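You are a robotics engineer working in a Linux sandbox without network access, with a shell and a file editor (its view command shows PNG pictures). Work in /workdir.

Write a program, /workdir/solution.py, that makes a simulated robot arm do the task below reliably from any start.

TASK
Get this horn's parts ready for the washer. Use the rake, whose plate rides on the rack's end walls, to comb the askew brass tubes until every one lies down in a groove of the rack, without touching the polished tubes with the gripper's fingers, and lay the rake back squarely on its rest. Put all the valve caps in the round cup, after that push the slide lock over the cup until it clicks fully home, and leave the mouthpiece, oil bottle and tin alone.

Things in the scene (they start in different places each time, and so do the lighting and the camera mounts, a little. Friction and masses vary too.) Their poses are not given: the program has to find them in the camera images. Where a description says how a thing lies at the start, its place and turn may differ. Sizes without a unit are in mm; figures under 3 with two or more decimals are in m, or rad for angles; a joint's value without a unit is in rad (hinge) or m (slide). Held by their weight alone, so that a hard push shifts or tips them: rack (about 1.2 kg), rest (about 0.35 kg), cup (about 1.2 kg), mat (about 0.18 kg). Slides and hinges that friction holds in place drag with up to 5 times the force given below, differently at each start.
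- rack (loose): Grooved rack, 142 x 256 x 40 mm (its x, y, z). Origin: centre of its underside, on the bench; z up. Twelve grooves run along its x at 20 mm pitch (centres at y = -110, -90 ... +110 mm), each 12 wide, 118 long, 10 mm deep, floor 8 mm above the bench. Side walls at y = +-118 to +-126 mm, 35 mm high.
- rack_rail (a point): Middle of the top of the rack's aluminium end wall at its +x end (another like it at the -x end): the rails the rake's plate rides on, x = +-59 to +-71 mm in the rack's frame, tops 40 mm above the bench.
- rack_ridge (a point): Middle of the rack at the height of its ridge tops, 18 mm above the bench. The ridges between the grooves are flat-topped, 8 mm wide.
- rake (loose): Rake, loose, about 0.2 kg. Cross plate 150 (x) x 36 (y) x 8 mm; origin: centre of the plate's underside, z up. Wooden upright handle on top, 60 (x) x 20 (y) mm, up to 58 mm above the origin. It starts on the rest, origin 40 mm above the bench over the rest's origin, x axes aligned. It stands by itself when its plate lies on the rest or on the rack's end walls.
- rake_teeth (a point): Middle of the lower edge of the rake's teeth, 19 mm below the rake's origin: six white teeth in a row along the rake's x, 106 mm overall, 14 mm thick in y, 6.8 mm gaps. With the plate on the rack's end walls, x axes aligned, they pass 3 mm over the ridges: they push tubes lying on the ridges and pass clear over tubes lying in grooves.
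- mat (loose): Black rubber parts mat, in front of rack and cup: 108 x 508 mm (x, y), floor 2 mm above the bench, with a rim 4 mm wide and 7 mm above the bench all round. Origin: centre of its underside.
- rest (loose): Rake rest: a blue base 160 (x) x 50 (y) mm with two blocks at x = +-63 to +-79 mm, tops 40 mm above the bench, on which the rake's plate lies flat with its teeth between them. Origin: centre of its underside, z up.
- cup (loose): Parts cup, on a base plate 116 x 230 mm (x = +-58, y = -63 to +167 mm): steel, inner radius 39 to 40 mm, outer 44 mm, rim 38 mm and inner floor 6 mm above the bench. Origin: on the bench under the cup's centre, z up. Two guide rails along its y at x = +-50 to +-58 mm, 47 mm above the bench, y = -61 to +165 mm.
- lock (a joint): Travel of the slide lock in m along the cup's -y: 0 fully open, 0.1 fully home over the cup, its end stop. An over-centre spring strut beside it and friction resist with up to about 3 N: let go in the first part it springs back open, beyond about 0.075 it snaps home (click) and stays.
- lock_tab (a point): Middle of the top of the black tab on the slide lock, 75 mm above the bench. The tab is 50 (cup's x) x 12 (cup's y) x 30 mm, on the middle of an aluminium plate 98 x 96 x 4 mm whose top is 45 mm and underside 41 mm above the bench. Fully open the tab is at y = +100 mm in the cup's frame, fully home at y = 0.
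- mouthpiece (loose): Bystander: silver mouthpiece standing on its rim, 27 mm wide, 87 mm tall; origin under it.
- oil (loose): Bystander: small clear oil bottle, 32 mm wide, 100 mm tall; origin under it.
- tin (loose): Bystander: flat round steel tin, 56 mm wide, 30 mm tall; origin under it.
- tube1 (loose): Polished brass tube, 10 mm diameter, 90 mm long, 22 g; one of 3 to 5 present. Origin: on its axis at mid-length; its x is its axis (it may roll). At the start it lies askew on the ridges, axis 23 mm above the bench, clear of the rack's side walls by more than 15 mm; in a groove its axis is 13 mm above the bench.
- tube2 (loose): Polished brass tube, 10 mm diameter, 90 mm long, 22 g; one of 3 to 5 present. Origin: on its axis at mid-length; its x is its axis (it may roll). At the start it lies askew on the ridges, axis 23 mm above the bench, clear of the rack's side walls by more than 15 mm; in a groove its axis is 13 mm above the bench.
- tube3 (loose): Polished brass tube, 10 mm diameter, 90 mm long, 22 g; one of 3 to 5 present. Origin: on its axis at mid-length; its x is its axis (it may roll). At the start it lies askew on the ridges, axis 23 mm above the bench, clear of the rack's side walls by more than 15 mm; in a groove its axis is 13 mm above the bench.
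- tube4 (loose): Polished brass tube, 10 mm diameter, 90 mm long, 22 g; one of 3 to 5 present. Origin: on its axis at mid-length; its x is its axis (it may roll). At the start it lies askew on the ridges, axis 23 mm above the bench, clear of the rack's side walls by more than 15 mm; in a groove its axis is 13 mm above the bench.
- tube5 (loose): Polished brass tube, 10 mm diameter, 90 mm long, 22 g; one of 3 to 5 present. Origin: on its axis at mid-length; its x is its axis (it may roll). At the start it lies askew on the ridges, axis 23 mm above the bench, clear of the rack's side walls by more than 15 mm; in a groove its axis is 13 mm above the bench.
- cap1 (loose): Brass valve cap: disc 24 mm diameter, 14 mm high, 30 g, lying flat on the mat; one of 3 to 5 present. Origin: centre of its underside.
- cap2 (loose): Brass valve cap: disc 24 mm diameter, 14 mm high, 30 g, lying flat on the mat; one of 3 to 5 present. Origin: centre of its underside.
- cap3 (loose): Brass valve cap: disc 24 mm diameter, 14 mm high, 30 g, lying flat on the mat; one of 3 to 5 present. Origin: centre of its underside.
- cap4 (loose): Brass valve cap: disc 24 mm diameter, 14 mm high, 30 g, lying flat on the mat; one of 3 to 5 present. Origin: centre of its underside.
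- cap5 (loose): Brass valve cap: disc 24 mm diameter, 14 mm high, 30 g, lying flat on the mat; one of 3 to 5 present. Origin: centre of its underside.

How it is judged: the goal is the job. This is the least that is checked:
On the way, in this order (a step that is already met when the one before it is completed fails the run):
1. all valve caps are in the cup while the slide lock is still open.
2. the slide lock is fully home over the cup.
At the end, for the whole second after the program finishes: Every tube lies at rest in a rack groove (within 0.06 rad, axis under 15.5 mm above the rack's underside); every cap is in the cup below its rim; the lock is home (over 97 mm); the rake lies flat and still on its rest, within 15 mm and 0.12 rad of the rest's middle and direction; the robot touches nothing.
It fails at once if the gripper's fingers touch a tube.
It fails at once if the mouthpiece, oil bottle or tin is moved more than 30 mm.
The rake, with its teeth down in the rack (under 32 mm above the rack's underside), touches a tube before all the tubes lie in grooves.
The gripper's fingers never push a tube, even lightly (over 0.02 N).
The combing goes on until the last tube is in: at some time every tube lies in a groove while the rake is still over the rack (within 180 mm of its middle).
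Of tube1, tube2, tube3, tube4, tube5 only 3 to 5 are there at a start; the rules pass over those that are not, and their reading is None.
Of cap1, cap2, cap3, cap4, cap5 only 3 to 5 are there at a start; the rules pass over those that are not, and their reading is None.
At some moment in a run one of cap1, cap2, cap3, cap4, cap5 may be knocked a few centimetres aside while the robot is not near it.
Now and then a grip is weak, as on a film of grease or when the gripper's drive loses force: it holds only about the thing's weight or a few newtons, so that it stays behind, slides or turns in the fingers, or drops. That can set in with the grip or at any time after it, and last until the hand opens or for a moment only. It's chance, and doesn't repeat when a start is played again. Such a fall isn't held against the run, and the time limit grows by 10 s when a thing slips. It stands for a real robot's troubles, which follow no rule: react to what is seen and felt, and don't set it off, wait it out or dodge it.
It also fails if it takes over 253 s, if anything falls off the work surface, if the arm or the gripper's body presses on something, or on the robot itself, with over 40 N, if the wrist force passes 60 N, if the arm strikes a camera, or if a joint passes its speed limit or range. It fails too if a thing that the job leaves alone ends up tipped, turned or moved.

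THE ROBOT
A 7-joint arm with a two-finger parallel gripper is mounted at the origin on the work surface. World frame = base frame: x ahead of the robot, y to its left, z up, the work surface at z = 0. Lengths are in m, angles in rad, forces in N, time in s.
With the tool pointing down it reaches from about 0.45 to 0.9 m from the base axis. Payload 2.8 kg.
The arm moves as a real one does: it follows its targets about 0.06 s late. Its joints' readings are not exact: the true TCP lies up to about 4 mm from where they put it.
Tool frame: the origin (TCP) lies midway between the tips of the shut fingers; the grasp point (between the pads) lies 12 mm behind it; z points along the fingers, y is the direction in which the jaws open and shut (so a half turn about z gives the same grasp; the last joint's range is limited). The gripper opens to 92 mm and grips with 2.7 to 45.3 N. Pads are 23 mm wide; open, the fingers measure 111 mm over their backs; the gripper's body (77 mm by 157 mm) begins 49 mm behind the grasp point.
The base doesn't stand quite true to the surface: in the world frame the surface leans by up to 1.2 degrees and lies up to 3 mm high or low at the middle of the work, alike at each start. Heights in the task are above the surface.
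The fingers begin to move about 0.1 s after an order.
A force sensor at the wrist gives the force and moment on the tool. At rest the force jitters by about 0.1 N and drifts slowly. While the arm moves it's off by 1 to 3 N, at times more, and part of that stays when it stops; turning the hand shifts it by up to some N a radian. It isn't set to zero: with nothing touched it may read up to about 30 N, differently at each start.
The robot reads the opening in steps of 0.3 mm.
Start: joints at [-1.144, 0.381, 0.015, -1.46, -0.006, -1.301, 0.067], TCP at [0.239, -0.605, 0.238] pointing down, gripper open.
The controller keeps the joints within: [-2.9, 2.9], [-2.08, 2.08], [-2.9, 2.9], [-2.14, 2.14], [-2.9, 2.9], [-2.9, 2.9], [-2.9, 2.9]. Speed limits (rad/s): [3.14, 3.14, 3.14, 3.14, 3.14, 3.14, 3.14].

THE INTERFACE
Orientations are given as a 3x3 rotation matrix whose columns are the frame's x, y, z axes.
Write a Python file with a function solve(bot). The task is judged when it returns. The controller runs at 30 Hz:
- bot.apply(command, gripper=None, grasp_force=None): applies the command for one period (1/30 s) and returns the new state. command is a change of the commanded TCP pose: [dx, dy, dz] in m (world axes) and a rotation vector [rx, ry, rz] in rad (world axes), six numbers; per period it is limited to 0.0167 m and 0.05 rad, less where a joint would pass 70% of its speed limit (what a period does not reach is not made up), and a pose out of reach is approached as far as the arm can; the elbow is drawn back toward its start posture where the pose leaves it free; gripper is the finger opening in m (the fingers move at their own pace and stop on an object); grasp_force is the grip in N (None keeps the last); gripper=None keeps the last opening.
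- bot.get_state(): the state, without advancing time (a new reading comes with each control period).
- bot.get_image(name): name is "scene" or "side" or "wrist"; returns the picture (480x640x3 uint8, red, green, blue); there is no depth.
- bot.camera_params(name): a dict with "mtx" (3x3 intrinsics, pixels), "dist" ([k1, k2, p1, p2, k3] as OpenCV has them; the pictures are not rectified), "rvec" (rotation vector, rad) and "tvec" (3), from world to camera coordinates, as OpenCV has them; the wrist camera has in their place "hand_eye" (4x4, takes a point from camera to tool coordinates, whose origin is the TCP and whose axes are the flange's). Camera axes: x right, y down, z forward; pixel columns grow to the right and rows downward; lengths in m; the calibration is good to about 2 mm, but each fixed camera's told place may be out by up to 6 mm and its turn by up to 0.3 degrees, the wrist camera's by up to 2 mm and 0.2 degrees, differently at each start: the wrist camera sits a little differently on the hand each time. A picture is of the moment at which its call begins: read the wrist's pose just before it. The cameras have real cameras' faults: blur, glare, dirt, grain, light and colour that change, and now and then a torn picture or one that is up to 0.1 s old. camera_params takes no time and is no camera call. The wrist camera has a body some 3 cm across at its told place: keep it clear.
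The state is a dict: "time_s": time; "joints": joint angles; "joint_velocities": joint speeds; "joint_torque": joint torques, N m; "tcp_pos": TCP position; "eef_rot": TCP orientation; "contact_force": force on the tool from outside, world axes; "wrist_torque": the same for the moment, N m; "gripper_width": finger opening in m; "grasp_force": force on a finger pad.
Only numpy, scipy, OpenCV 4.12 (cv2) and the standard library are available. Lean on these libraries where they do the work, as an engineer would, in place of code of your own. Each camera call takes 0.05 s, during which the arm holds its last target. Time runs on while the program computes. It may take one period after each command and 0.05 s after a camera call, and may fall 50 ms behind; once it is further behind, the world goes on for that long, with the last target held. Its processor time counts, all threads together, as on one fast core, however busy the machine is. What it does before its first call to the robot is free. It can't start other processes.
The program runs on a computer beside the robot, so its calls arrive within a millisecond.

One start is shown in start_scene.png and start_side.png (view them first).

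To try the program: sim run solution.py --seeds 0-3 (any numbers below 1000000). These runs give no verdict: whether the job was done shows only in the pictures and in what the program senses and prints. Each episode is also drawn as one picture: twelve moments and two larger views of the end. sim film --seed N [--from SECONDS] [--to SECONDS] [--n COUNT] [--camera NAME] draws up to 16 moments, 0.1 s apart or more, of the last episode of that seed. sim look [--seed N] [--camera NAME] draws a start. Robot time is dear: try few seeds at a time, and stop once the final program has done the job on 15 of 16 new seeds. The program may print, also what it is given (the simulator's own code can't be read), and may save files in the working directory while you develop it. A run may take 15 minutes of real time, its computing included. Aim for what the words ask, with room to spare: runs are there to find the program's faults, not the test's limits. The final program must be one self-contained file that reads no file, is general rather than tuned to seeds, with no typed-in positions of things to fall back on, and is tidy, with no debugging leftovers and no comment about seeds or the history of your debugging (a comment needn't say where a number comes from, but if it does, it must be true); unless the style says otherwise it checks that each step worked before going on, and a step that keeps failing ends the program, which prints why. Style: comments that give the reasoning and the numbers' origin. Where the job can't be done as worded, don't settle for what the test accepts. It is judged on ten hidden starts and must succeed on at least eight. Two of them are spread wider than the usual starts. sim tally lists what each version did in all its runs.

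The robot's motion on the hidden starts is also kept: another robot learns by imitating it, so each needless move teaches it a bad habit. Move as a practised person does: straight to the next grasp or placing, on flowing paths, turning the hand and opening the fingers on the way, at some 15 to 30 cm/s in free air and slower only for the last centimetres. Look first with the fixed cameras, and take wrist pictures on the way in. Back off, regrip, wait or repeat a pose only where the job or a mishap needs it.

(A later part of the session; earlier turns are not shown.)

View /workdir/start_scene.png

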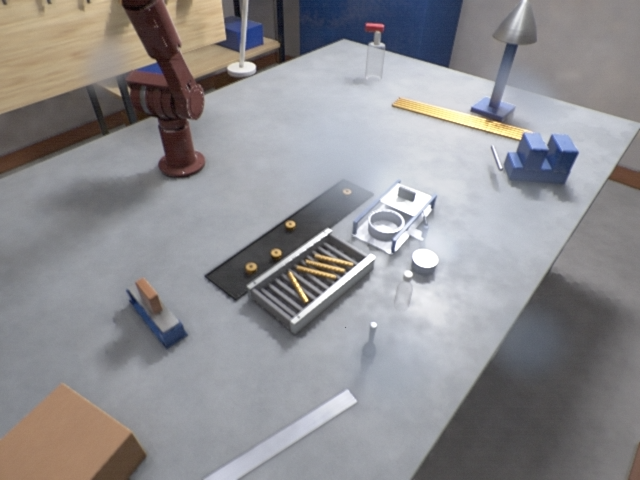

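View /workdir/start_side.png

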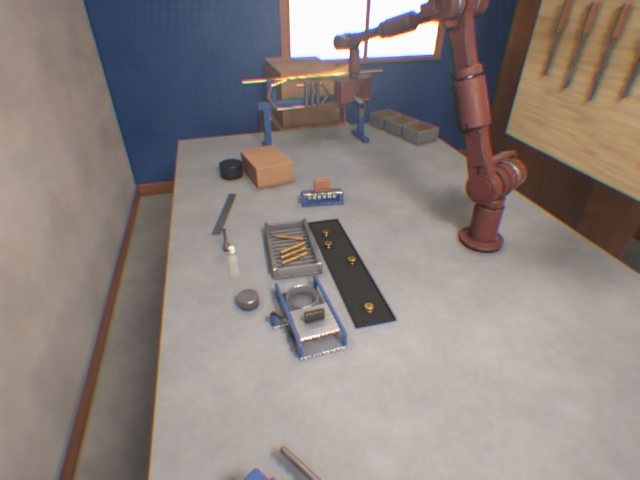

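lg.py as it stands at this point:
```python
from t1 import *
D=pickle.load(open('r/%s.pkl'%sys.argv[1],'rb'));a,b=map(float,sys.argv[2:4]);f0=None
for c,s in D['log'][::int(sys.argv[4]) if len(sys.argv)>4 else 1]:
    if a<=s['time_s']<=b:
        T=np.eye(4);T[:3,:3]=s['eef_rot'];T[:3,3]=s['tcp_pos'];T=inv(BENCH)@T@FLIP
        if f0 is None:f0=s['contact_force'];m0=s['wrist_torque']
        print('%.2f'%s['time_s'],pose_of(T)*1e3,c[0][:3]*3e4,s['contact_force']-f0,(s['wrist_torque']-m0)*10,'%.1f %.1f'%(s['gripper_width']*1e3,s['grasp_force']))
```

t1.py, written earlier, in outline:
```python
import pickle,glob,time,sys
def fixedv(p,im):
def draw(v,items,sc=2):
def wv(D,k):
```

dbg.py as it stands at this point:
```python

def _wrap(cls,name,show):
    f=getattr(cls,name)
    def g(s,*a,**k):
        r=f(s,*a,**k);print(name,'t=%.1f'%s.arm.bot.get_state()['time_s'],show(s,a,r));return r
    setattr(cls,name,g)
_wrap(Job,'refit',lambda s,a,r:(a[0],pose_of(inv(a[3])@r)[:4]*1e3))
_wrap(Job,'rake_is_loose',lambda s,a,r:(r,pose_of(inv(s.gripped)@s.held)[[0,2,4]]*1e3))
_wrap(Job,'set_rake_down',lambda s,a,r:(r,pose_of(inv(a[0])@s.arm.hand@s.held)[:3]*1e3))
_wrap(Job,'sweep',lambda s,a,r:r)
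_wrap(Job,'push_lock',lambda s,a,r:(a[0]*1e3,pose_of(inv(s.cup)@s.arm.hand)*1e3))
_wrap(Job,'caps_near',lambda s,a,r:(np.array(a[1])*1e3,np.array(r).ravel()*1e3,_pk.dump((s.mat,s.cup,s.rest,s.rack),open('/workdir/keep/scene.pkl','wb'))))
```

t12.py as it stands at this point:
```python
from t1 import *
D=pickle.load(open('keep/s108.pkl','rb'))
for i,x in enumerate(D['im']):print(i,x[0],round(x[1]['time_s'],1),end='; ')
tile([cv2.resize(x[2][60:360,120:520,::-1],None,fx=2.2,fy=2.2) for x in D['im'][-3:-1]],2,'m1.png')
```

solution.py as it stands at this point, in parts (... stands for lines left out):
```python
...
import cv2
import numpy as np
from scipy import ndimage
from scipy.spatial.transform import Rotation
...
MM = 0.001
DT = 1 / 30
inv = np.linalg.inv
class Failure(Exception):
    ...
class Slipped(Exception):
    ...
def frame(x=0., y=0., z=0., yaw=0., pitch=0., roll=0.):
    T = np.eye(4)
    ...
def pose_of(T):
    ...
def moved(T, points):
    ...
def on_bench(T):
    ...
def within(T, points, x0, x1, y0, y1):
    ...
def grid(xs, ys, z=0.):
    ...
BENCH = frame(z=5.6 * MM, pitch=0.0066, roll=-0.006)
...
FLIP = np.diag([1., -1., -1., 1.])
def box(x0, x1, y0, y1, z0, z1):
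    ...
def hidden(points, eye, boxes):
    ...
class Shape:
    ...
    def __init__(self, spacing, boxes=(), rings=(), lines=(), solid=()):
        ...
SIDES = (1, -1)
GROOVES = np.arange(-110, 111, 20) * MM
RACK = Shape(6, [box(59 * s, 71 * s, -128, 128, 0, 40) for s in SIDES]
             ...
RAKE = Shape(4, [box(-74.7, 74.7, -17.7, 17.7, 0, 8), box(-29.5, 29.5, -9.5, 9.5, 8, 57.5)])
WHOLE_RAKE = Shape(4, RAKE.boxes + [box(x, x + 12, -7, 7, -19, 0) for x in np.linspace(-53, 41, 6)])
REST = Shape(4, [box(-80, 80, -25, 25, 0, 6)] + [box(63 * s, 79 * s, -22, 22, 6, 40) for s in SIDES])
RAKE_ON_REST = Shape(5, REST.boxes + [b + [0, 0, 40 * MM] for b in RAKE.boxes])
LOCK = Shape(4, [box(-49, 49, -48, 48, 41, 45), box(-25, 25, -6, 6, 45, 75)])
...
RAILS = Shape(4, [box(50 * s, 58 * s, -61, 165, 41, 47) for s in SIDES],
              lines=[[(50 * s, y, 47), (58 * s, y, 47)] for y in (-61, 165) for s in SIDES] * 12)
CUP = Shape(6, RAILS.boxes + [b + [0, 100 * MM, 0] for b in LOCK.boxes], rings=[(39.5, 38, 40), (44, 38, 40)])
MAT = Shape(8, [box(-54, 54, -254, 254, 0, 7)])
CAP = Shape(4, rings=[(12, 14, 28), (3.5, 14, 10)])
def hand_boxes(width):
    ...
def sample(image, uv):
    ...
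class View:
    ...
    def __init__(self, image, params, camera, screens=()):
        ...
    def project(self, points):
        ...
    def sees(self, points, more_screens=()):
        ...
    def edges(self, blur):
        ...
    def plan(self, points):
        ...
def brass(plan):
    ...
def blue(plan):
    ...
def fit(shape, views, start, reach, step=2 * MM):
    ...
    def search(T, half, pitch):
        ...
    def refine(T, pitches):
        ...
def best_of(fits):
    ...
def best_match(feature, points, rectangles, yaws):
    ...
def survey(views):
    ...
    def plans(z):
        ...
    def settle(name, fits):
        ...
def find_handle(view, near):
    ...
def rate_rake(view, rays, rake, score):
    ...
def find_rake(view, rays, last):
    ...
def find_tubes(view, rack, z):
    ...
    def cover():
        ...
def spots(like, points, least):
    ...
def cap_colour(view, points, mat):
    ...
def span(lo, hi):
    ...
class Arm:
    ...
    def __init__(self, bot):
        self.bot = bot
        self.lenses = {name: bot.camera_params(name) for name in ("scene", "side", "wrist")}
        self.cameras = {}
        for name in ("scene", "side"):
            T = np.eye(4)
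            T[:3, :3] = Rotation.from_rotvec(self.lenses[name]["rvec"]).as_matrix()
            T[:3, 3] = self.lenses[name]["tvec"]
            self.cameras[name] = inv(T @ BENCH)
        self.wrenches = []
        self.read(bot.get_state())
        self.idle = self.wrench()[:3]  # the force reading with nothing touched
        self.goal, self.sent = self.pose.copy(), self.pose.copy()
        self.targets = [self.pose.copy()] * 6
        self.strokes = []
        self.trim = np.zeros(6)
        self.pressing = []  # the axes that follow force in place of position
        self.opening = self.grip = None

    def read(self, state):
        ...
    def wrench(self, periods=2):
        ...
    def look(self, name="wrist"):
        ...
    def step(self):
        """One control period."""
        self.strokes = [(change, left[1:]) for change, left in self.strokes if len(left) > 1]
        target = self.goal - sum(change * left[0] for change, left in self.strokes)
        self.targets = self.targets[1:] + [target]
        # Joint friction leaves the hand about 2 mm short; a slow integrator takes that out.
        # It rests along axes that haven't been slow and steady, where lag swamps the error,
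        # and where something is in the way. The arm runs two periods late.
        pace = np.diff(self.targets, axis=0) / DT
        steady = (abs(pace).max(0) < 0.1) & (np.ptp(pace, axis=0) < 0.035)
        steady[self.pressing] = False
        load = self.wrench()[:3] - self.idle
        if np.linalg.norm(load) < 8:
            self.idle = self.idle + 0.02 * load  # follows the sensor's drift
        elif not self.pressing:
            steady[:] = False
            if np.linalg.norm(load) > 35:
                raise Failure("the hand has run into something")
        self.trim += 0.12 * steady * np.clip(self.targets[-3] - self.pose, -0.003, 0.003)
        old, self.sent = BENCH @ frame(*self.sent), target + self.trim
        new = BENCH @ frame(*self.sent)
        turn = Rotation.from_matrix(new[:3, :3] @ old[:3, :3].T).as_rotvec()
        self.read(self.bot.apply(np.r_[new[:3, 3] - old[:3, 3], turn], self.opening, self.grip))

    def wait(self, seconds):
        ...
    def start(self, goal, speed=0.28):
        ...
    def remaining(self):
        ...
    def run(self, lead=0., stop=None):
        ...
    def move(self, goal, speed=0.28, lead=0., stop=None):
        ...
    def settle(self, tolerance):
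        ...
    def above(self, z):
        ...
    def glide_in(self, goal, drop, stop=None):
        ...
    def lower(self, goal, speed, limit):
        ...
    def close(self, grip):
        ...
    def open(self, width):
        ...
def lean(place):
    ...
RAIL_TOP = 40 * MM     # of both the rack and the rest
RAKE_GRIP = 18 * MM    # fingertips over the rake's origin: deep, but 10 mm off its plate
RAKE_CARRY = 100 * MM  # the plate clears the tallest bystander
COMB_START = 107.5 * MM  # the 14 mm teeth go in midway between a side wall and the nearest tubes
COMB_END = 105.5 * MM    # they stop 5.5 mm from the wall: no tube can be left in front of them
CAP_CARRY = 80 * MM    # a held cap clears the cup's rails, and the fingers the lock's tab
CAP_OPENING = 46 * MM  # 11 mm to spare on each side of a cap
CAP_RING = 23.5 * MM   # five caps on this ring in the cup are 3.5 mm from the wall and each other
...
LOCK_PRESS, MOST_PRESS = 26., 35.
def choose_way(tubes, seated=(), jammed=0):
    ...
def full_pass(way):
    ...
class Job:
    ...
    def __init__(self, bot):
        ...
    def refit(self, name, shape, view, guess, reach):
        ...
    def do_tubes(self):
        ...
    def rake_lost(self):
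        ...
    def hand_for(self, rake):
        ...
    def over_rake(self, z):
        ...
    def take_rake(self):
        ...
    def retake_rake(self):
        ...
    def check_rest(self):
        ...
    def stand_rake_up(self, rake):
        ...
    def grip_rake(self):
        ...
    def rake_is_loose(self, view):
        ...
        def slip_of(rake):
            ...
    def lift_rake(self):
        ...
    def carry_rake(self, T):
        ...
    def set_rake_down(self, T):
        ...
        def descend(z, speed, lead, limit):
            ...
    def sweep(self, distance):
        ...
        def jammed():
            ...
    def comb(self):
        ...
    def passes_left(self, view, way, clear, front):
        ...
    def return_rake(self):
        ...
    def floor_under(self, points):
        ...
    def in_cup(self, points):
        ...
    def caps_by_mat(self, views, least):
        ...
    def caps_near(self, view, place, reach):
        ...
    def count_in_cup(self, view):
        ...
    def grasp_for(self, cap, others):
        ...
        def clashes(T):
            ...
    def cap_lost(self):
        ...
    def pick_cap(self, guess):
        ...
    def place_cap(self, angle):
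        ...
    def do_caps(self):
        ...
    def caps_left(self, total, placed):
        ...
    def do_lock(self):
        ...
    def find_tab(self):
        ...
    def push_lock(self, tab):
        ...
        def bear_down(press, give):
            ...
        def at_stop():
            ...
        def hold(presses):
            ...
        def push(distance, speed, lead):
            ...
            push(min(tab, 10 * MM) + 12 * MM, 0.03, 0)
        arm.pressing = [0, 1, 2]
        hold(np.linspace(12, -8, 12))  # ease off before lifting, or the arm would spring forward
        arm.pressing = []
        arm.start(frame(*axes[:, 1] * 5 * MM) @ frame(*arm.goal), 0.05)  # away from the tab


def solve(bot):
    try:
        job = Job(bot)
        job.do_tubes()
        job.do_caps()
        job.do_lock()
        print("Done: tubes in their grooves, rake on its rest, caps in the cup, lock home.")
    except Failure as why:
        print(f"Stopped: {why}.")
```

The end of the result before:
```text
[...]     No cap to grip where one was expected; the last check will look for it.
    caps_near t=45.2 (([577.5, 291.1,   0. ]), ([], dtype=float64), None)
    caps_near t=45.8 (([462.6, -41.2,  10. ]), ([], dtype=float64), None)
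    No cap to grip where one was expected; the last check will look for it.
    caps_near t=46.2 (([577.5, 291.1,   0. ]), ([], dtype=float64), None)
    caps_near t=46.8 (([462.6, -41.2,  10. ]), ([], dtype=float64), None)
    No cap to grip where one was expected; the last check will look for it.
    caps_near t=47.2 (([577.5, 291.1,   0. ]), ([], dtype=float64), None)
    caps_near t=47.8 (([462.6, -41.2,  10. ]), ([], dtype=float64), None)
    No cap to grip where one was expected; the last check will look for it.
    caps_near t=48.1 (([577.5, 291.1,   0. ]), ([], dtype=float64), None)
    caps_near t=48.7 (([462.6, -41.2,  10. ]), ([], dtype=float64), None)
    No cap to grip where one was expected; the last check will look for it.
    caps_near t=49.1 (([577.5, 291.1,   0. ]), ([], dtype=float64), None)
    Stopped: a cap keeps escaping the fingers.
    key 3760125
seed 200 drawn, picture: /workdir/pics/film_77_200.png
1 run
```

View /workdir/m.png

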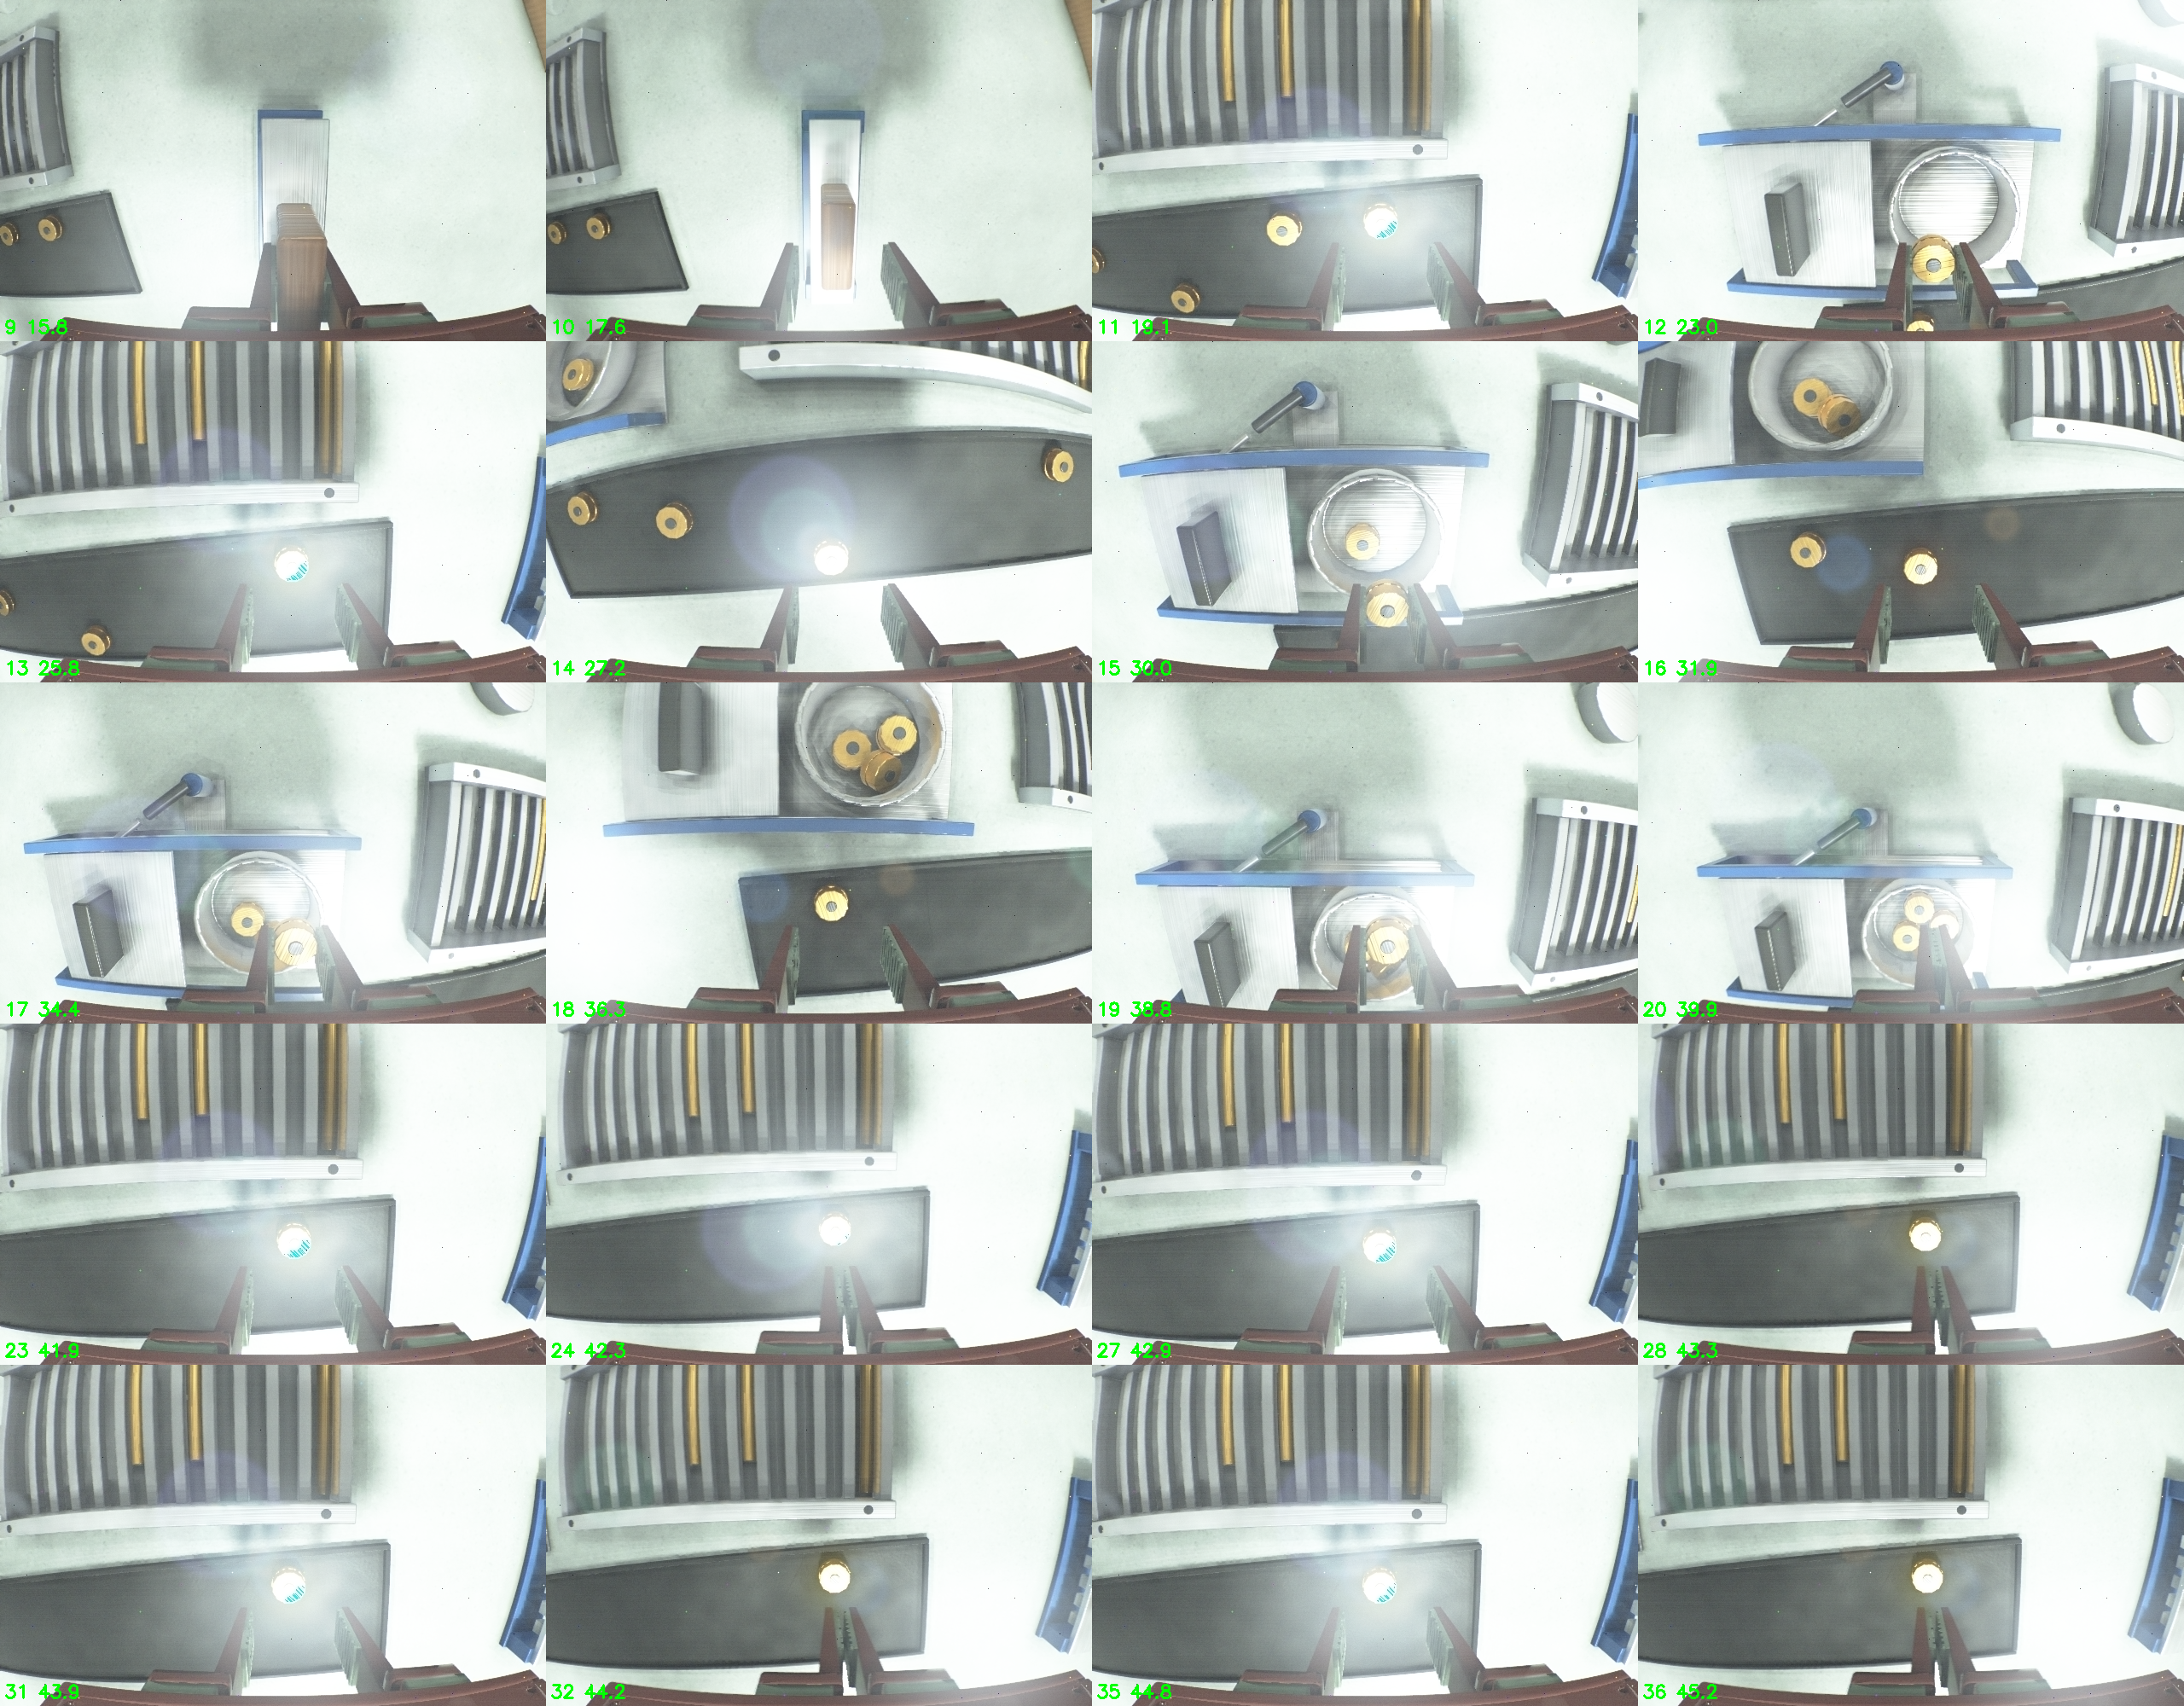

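```bash
cd /workdir && python3 lg.py 3760125 6.0 7.1 1 | cut -c1-120; cat > t15.py <<'E'
from t1 import *
D=pickle.load(open('keep/s200.pkl','rb'));mat,cup,rest,rack=pickle.load(open('keep/scene.pkl','rb'))
o=[]
for i in (11,13,14,16,23,24,27,31):
    v=wv(D,i);g={14:(.407,.131),16:(.445,.237)}.get(i,(.4626,-.0412))
    T,s=fit(CAP,[v],frame(*g,.002),(.012,.012),.0015)
    F=[fit(CAP,[v],frame(g[0]+dx,g[1]+dy,.002),(.012,.012),.0015)[1] for dx,dy in ((0,.035),(0,-.035),(-.03,.02),(.02,-.03),(.02,.04),(.0,-.055))]
    print(i,pose_of(T)[:2]*1e3,'%.2f'%s,np.round(np.array(F)*100))
    pts=grid(span(-90,90),span(-90,90))+[*g,.011]
    plan,seen=v.plan(pts);c=cap_colour(v,pts,mat)
    o.append(cv2.resize(np.hstack([np.clip(plan[...,::-1],0,255),np.dstack([c*255]*3)]).astype(np.uint8),None,fx=3,fy=3))
    print('   ',plan[45,30:62:2].min(1).astype(int))
tile(o,3)
E
python3 t15.py
```

View /workdir/m.png

```text
6.02 [588.9 120.1 116.7 -84.6  -3.2   1.8] [ 62.9 188.1  -2. ] [0. 0. 0.] [0. 0. 0.] 19.8 39.9
6.05 [591.4 128.3 116.7 -81.9  -4.5   2.5] [ 50.3 158.3  -3. ] [ 0.5  0.1 -0.3] [ 0.2 -1.1  0. ] 19.8 39.9
6.08 [593.  135.3 116.7 -80.5  -3.4   3.3] [ 43.3 127.1 -13.5] [ 0.9  2.1 -0.9] [ 2.   0.1 -0. ] 19.8 39.9
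6.12 [594.6 140.  116.4 -79.9  -2.9   2.2] [ 32.7  96.2 -30. ] [ 1.1  0.5 -1.1] [ 0.8 -0.3 -0.1] 19.8 39.9
6.15 [596.  143.7 115.8 -79.4  -2.5   1.5] [ 22.7  67.4 -45.1] [ 1.   0.5 -0.1] [ 0.4 -0.4 -0.1] 19.8 39.9
6.18 [597.  146.7 114.5 -79.2  -1.7   1.3] [ 14.1  42.1 -52.7] [ 1.2  1.3 -0.6] [ 1.3 -0.7 -0.2] 19.8 39.9
6.22 [597.3 148.4 112.8 -79.6  -0.1   0.6] [  7.2  22.  -52.7] [ 1.1  1.  -0.6] [ 1.  -0.1 -0. ] 19.8 39.9
6.25 [597.6 149.  110.8 -80.6   1.   -0.3] [ -3.7   7.8 -55.3] [ 1.1  0.6 -1.1] [ 0.6 -0.2  0.1] 19.8 39.9
6.28 [597.8 148.8 108.8 -82.    1.7  -1.1] [ -6.2   0.6 -54.2] [ 0.5  0.4 -2.1] [0.4 0.2 0. ] 19.8 39.9
6.32 [598.2 148.1 107.3 -83.5   1.8  -2.1] [ -6.9  -0.3 -53.3] [ 0.9  0.  -1.8] [ 0.1 -0.1 -0.1] 19.8 39.9
6.35 [598.8 147.3 106.  -85.    0.7  -2.6] [ -8.3  -8.2 -54.1] [ 0.9 -0.5 -0.9] [-0.1 -0.1  0. ] 19.8 39.9
6.38 [599.4 146.6 104.5 -86.4  -1.4  -2.3] [-10.4  -5.3 -55.5] [ 0.5 -0.6 -0.5] [-0.4 -0.2 -0.1] 19.8 39.9
6.42 [599.8 146.  102.7 -87.6  -2.9  -1.4] [-11.1  -2.8 -48.4] [ 1.1 -0.2 -0.9] [ 0.1 -0.7 -0.3] 19.8 39.9
6.50 [598.2 144.   99.1 -90.    1.3  -2.3] [-10.6  -0.6 -35.6] [ 0.7  0.  -1.7] [ 0.2  0.  -0.1] 19.8 39.9
6.53 [597.6 143.1  98.5 -90.7   3.3  -3.2] [ -4.5   6.3 -33.4] [ 1.  -0.5 -1. ] [-0.1  0.  -0.1] 19.8 39.9
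6.57 [597.3 142.3  97.5 -91.5   3.9  -3.4] [  3.    8.8 -59.7] [ 0.5 -0.4 -0.7] [ 0.3  0.5 -0. ] 19.8 39.9
6.60 [597.7 141.6  96.  -91.9   2.6  -3.5] [  9.5   8.5 -95.4] [ 0.8 -0.4 -0.1] [-0.3  0.2 -0.1] 19.8 39.9
6.63 [598.2 141.2  93.6 -91.4   1.1  -3.3] [  12.4    7.9 -117.2] [ 0.9 -0.8  0.5] [-0.2 -0.  -0. ] 19.8 39.9
6.67 [598.7 141.3  90.3 -89.7   0.3  -2.9] [  12.     7.9 -117.2] [ 1.3 -1.  -0. ] [-0.5 -0.2 -0.2] 19.8 39.9
6.70 [599.  142.1  86.2 -86.6   0.4  -2.1] [  9.2   8.5 -95.4] [ 1.4 -0.3 -0.5] [-0.2 -0.1 -0. ] 19.8 39.9
6.73 [599.  143.3  82.2 -83.2   0.9  -1.2] [  5.5   9.3 -60.1] [ 0.8 -0.6 -1.2] [-0.2 -0.2 -0. ] 19.8 39.9
6.77 [598.9 144.6  79.  -79.9   1.5  -0.3] [  2.    7.8 -24.8] [ 0.6 -0.8 -1.9] [-0.3 -0.3 -0.1] 19.8 39.9
6.80 [598.7 146.1  77.  -76.9   2.1   0.5] [ 0.3  3.4 -4.7] [ 0.1 -0.7 -2. ] [-0.3 -0.2 -0.1] 19.8 39.9
6.83 [598.4 147.7  76.2 -74.2   2.7   1.4] [  1.1  -2.  -14.5] [-0.3  0.5 -1.4] [0.8 0.5 0. ] 19.8 39.9
6.87 [598.3 149.   75.9 -72.4   1.7   1.5] [  2.1  -8.1 -34.4] [ 0.6 -0.1 -1. ] [-0.2 -0.1 -0.1] 19.8 39.9
6.90 [598.3 150.1  75.4 -70.1   0.6   1.5] [  2.1 -11.1 -52.4] [ 0.9  0.2 -0.5] [-0.1 -0.1 -0. ] 19.8 39.9
6.93 [598.4 151.   74.5 -68.6  -0.1   2.4] [  2.1 -11.2 -60.6] [ 0.3  1.6 -0.4] [ 1.4  0.6 -0.1] 19.8 39.9
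6.97 [599.  150.7  72.9 -68.6  -1.9   2.5] [  1.7 -11.2 -60.7] [ 0.8  0.3 -0.3] [ 0.3  0.1 -0.1] 19.8 39.9
7.00 [599.7 149.9  71.  -69.5  -3.6   2.5] [ -0.4 -11.2 -59.6] [ 2.1 -0.4 -1.2] [ 0.4 -1.5 -0. ] 19.8 39.9
7.03 [599.7 149.2  69.9 -70.8  -2.3   2.1] [ -2.8 -11.2 -59.9] [ 0.4  2.  10.1] [5.3 2.7 0.2] 19.8 39.9
7.07 [599.8 148.9  68.9 -70.6  -3.3   1.6] [ -2.1 -11.5  97.9] [ 1.2 -0.2  0.3] [-0.5 -0.3 -0. ] 19.8 39.9
7.10 [599.3 148.1  67.5 -72.1  -1.6   1.4] [ -3.6 -21.8   4.2] [ 0.9  0.1 -2.8] [ 0.1  0.3 -0. ] 19.8 39.9
11 [465.2 -41.3] 0.25 [ 6.  4.  3.  6.  8. 10.]
    [214 217 220 222 224 209 198 249 249 249 249 227 215 203 200 212]
13 [465.3 -41.2] 0.26 [5. 5. 3. 6. 6. 8.]
    [212 214 217 218 219 202 197 249 249 249 249 223 215 210 208 223]
14 [408. 135.] 0.26 [7. 8. 7. 2. 3. 9.]
    [248 248 235 211 221 248 249 249 249 249 234 226 221 216 210 203]
16 [447.8 242.3] 0.59 [10.  4. 12.  5.  8.  5.]
    [102 104 102  98  94 148 238 231 223 215 167  89  83  85  88  88]
23 [465.4 -41.4] 0.27 [4. 5. 3. 6. 6. 8.]
    [217 219 222 224 226 193 152 244 249 249 249 226 214 204 198 208]
24 [465.3 -41. ] 0.24 [4. 4. 5. 6. 7. 8.]
    [  0 209 215 221 225 241 250 250 249 249 249 225 216 209 208 218]
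27 [465.6 -41.1] 0.25 [5. 4. 4. 6. 7. 9.]
    [205 211 216 220 221 207 177 247 249 249 250 224 214 211 210 226]
31 [465.4 -41.1] 0.27 [ 6.  5.  3.  6.  7. 10.]
    [218 220 221 223 222 203 200 249 249 249 249 222 210 203 202 213]
```

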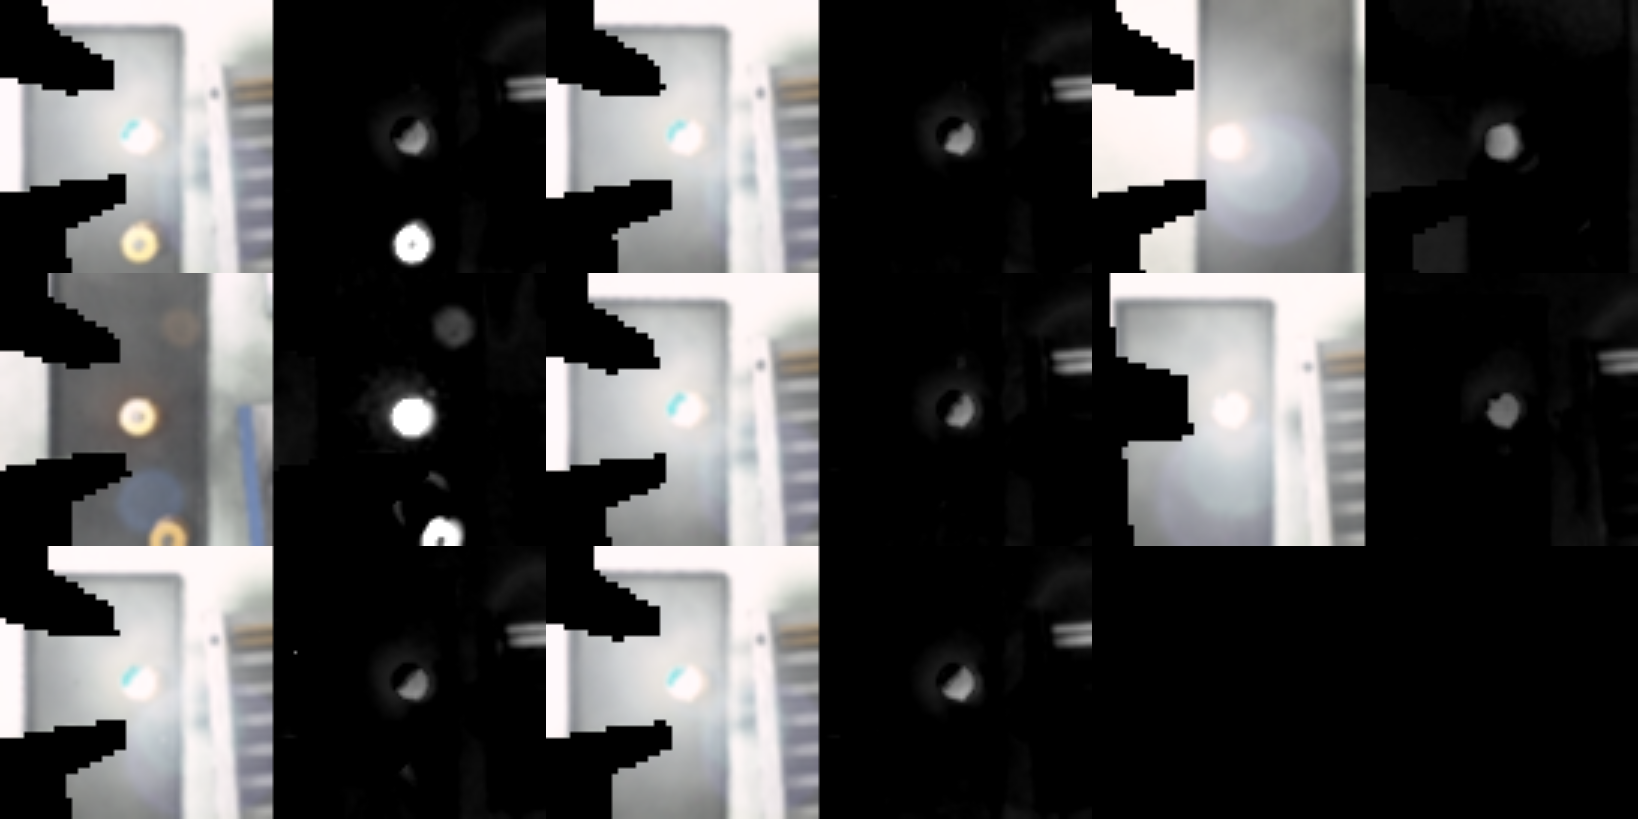

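```bash
cd /workdir && cat > t16.py <<'E'
from t1 import *
from scipy.optimize import least_squares
segs=[]
for f in ['keep/s200.pkl','keep/s108.pkl','r/4173940.pkl','r/3922851.pkl']:
    D=pickle.load(open(f,'rb'));L=D['log']
    t=np.array([s['time_s'] for c,s in L]);P=np.array([s['tcp_pos'] for c,s in L]);U=D['im'][0][1]['tcp_pos']+np.cumsum([c[0][:3] for c,s in L],0)
    F=np.array([s['contact_force'] for c,s in L])
    n=np.searchsorted(t,6.9);segs.append((t[:n],np.arctan2(U[:n,1],U[:n,0]),np.arctan2(P[:n,1],P[:n,0]),np.hypot(*P[:n,:2].T)))
    m=(t>17)&(t<33);segs.append((t[m],np.arctan2(U[m,1],U[m,0]),np.arctan2(P[m,1],P[m,0]),np.hypot(*P[m,:2].T)))
import matplotlib;matplotlib.use('Agg');import matplotlib.pyplot as pl
fig,ax=pl.subplots(4,1,figsize=(18,12))
for a,(t,u,p,r) in zip(ax,segs):
    a.plot(t,(p-np.interp(t-.07,t-1/30,u))*r*1e3,'.-');a.plot(t[1:],np.diff(u)*r[1:]*1e3);a.grid();a.set_ylim(-12,12)
pl.savefig('m.png')
pickle.dump(segs,open('keep/segs.pkl','wb'))
E
python3 t16.py
```

View /workdir/m.png

```text
Traceback (most recent call last):
  File "/workdir/t16.py", line 10, in <module>
    import matplotlib;matplotlib.use('Agg');import matplotlib.pyplot as pl
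    ^^^^^^^^^^^^^^^^^
ModuleNotFoundError: No module named 'matplotlib'
```

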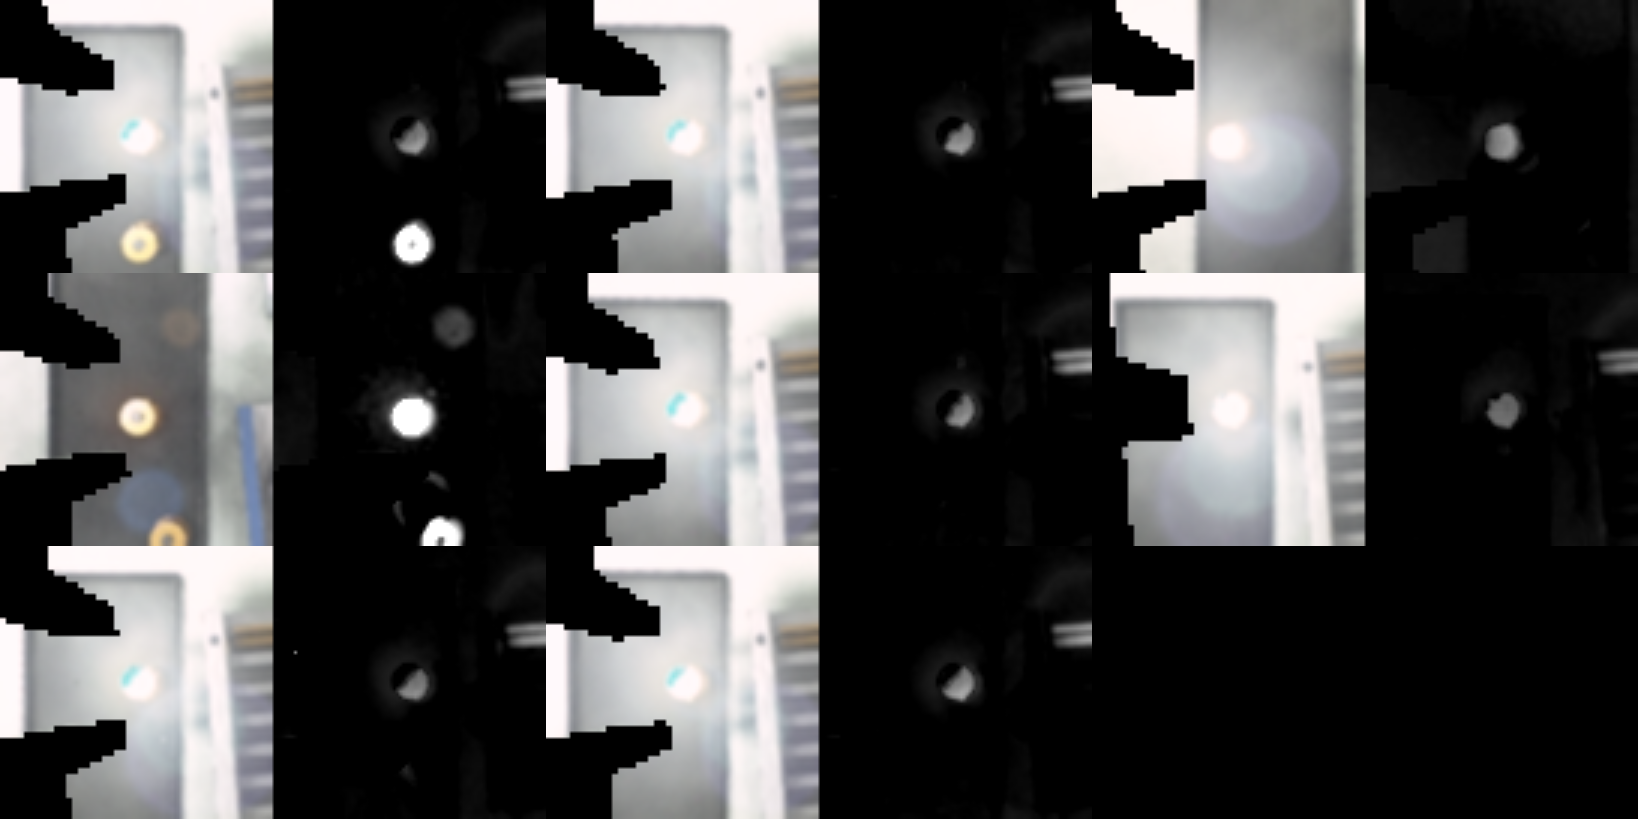

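```bash
cd /workdir && sed -i '/^import matplotlib/,$d' t16.py && cat >> t16.py <<'E'
def plot(rows):
    im=np.full((300*len(rows),1900,3),255,np.uint8)
    for k,(t,cs) in enumerate(rows):
        x=(t-t[0])/min(t[-1]-t[0],16)*1900
        for g in range(-10,11,2):cv2.line(im,(0,300*k+150-12*g),(1900,300*k+150-12*g),(150,)*3 if g==0 else (225,)*3)
        for c,col in zip(cs,[(255,0,0),(0,160,0),(0,0,255)]):cv2.polylines(im,[np.int32(np.c_[x,300*k+150-12*np.clip(c,-12,12)])],False,col,1,cv2.LINE_AA)
    cv2.imwrite('m.png',im)
def simu(p,t,u,y0):
    w,z,ff,fr,d=p;h=1/120;T=np.arange(t[0],t[-1],h);U=np.interp(T-d,t-1/30,u);V=np.gradient(U,h);y=y0;v=0;o=[]
    for a,b in zip(U,V):
        o.append(y);v+=h*(w*w*(a-y)+2*z*w*(ff*b-v)-fr*w*w*np.tanh(v/.02));y+=h*v
    return np.interp(t,T,o)
def res(p): return np.concatenate([(simu(p,t,u,y[0])-y)*r*1e3 for t,u,y,r in segs])
R=least_squares(res,[9,.3,.8,.002,.03],x_scale=[5,.2,.5,.002,.03],loss='soft_l1');print(R.x*1000,np.std(res(R.x)))
plot([(t,[(p-np.interp(t-.07,t-1/30,u))*r*1e3,np.gradient(u)*r*1e3,(simu(R.x,t,u,p[0])-np.interp(t-.07,t-1/30,u))*r*1e3]) for t,u,p,r in segs[:5]])
E
python3 t16.py
```

View /workdir/m.png

```text
[14792.    473.2   949.8     1.3    76.9] 1.3130305211460966
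```

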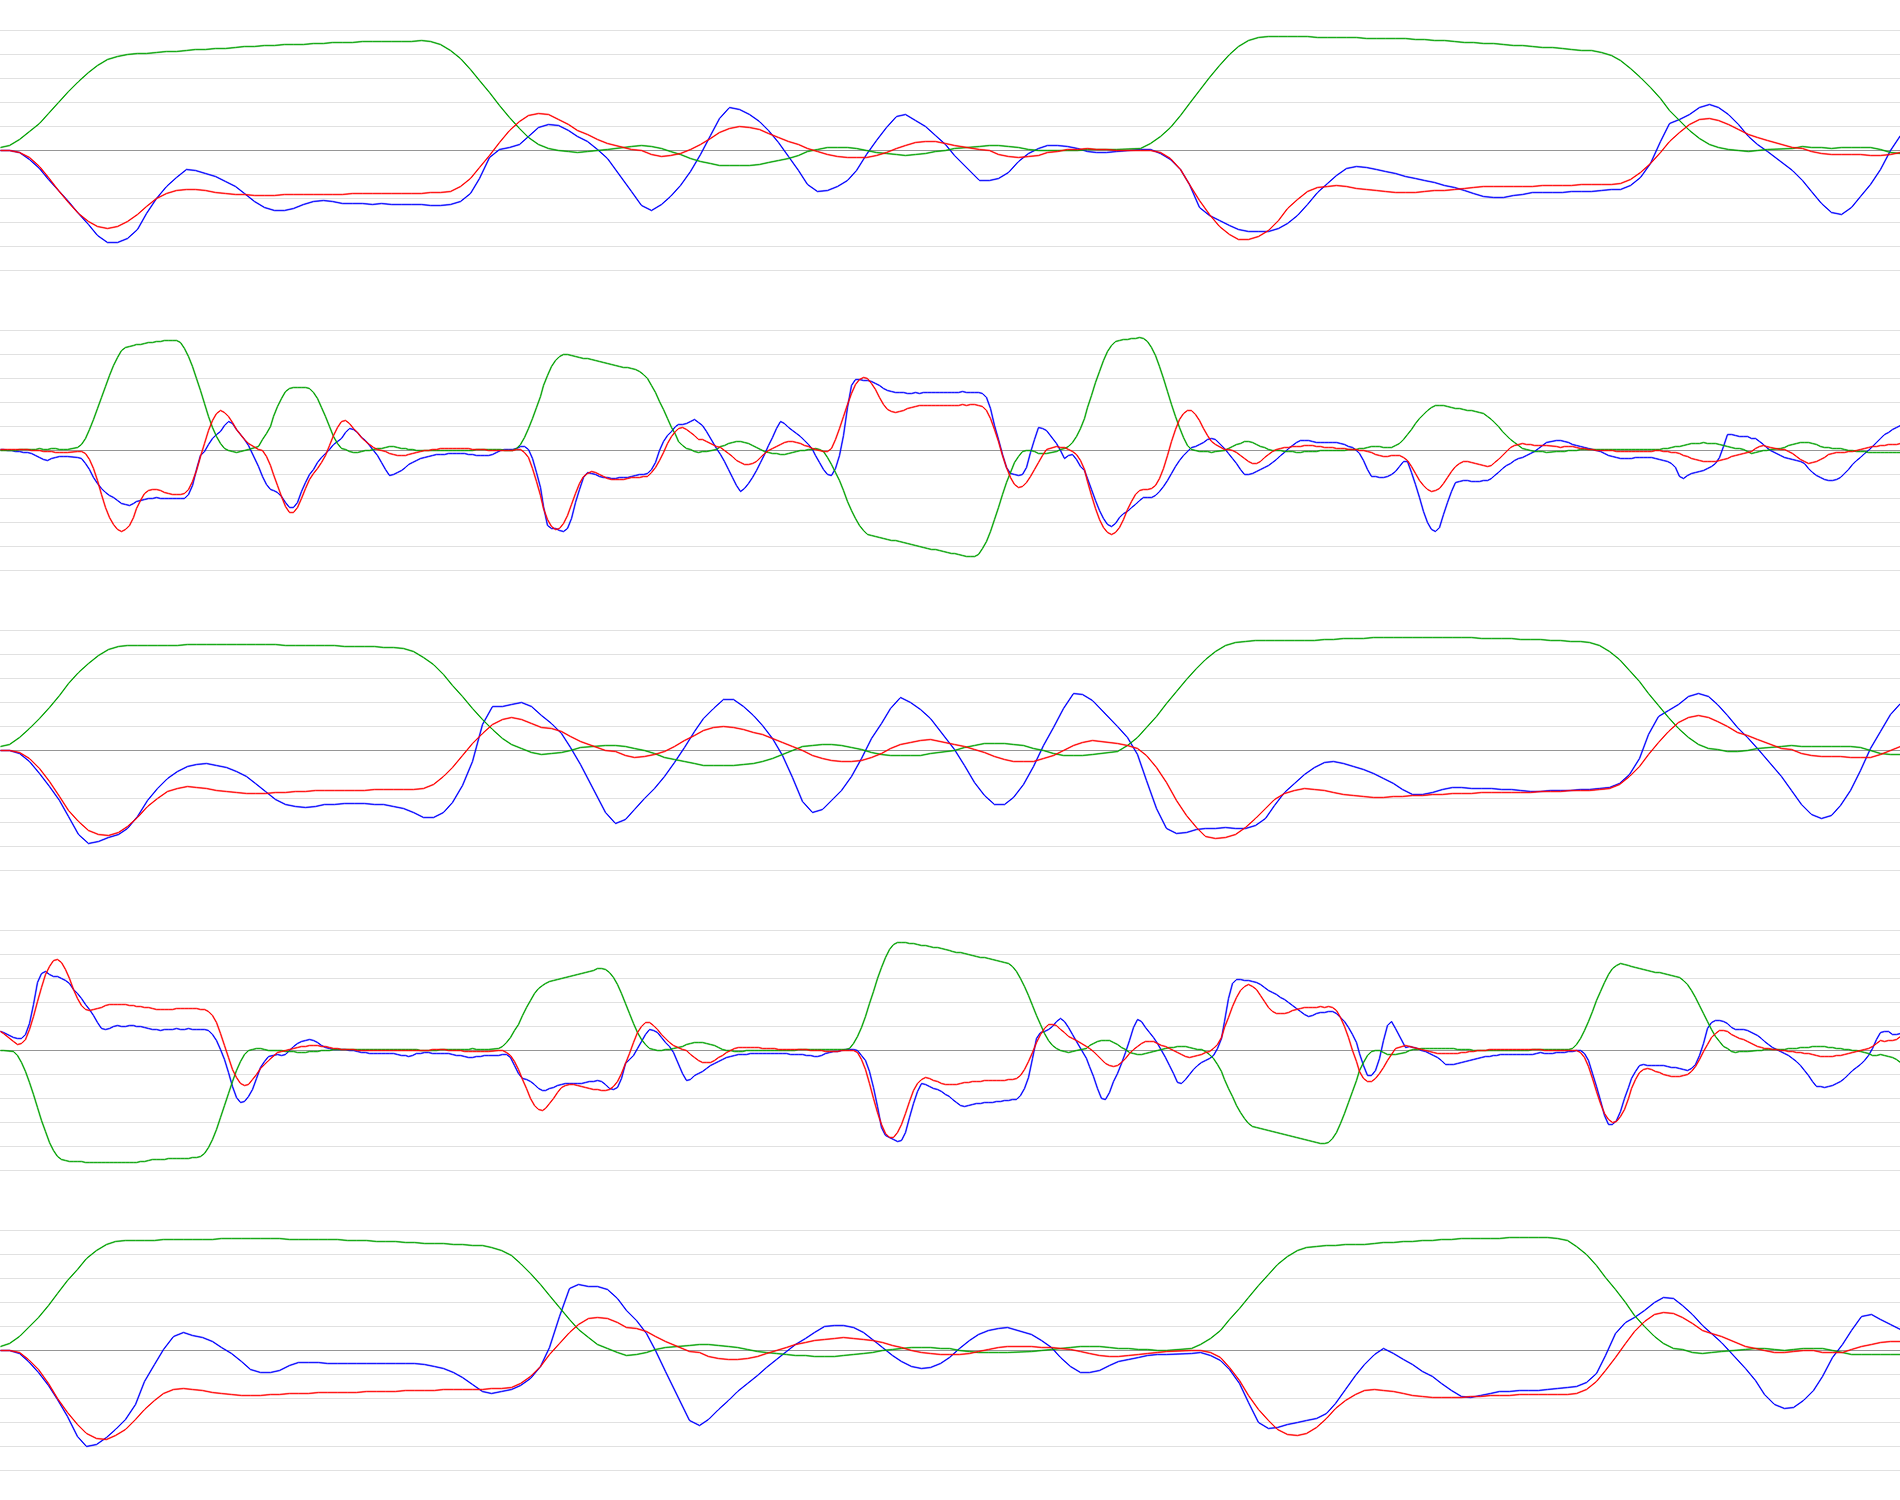

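```bash
cd /workdir && python3 - <<'E'
s=open('solution.py').read()
s=s.replace("self.trim += 0.12 * steady * np.clip(self.targets[-3] - self.pose, -0.003, 0.003)","err = self.targets[-3] - self.pose; rate = err - self.err; self.err = err; self.trim += KI * steady * np.clip(err, -0.003, 0.003); self.damp += KF*(KD * steady * np.clip(rate,-.002,.002)*[1,1,1,0,0,0]-self.damp)")
s=s.replace("target + self.trim","target + self.trim + self.damp").replace("self.trim = np.zeros(6)","self.trim = np.zeros(6); self.err=np.zeros(6); self.damp=np.zeros(6)")
s+='''
def solve(bot):
    global KI,KD,KF
    KI,KD,KF=.06,0,1
    np.set_printoptions(precision=1,suppress=True,linewidth=200)
    a=Arm(bot);a.move(frame(.6,.1,.22,-.05))
    for KI,KD,KF in SET:
        for x,y in ((.52,-.38),(.64,.1)):
            a.glide_in(frame(x,y,.22,-.05),.02);a.look();a.start(frame(x-.005,y-.004,.15,-.04),.12);E=[]
            for k in range(39):
                a.step();E.append((a.pose-a.targets[-3])[:4]*1e3)
            E=np.array(E)
            print(KI,KD,'max xy by 0.33 s:',np.linalg.norm(E[:,:2],axis=1).reshape(-1,13).max(1)[0:0],np.array([np.linalg.norm(E[i:i+10,:2],axis=1).max() for i in (0,10,20,29)]),'end',E[-1])
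SET=[(.12,0,1),(.05,0,1),(0,0,1),(.12,1.5,1),(.07,1.2,1),(.08,2.2,1)]
'''
open('p3.py','w').write(s)
E
sim run p3.py --seeds 108
```

```text
seed 108: ran (49.77 s)
  peaks (forces smoothed over 0.04 s; joint_speed as a share of its limit): {'wrist_N': 7.87, 'joint_speed': 0.28}
  printed:
    0.12 0 max xy by 0.33 s: [] [1.5 2.2 1.9 1.6] end [0.6 0.7 0.4 1.2]
    0.12 0 max xy by 0.33 s: [] [4.5 5.  3.6 3.6] end [ 0.9 -3.   0.7 -4.4]
    0.05 0 max xy by 0.33 s: [] [1.3 0.6 0.5 0.1] end [ 0.  -0.1 -0.1 -0.1]
    0.05 0 max xy by 0.33 s: [] [4.3 2.4 2.6 0.6] end [-0.2  0.4 -0.4  1.3]
    0 0 max xy by 0.33 s: [] [1.3 0.7 0.7 0.7] end [ 0.5  0.4 -0.6  1.2]
    0 0 max xy by 0.33 s: [] [3.  1.7 1.8 0.8] end [-0.1  0.2 -0.4  1. ]
    0.12 1.5 max xy by 0.33 s: [] [4.4 4.  3.  4.7] end [ 3.6 -1.5  1.4  2.4]
    0.12 1.5 max xy by 0.33 s: [] [5.2 4.6 4.  3. ] end [1.2 1.  1.  4.4]
    0.07 1.2 max xy by 0.33 s: [] [4.4 3.7 2.9 2. ] end [ 0.1  0.  -0.   0.5]
    0.07 1.2 max xy by 0.33 s: [] [5.2 3.5 2.5 1.6] end [ 0.9 -0.4 -0.  -1.4]
    0.08 2.2 max xy by 0.33 s: [] [6.8 6.5 6.7 5.2] end [ 0.2  0.7 -0.7  1.6]
    0.08 2.2 max xy by 0.33 s: [] [7.  6.3 6.4 6.3] end [-1.4 -0.4  1.2  4.7]
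seed 108 drawn, picture: /workdir/pics/film_78_108.png
1 run
```

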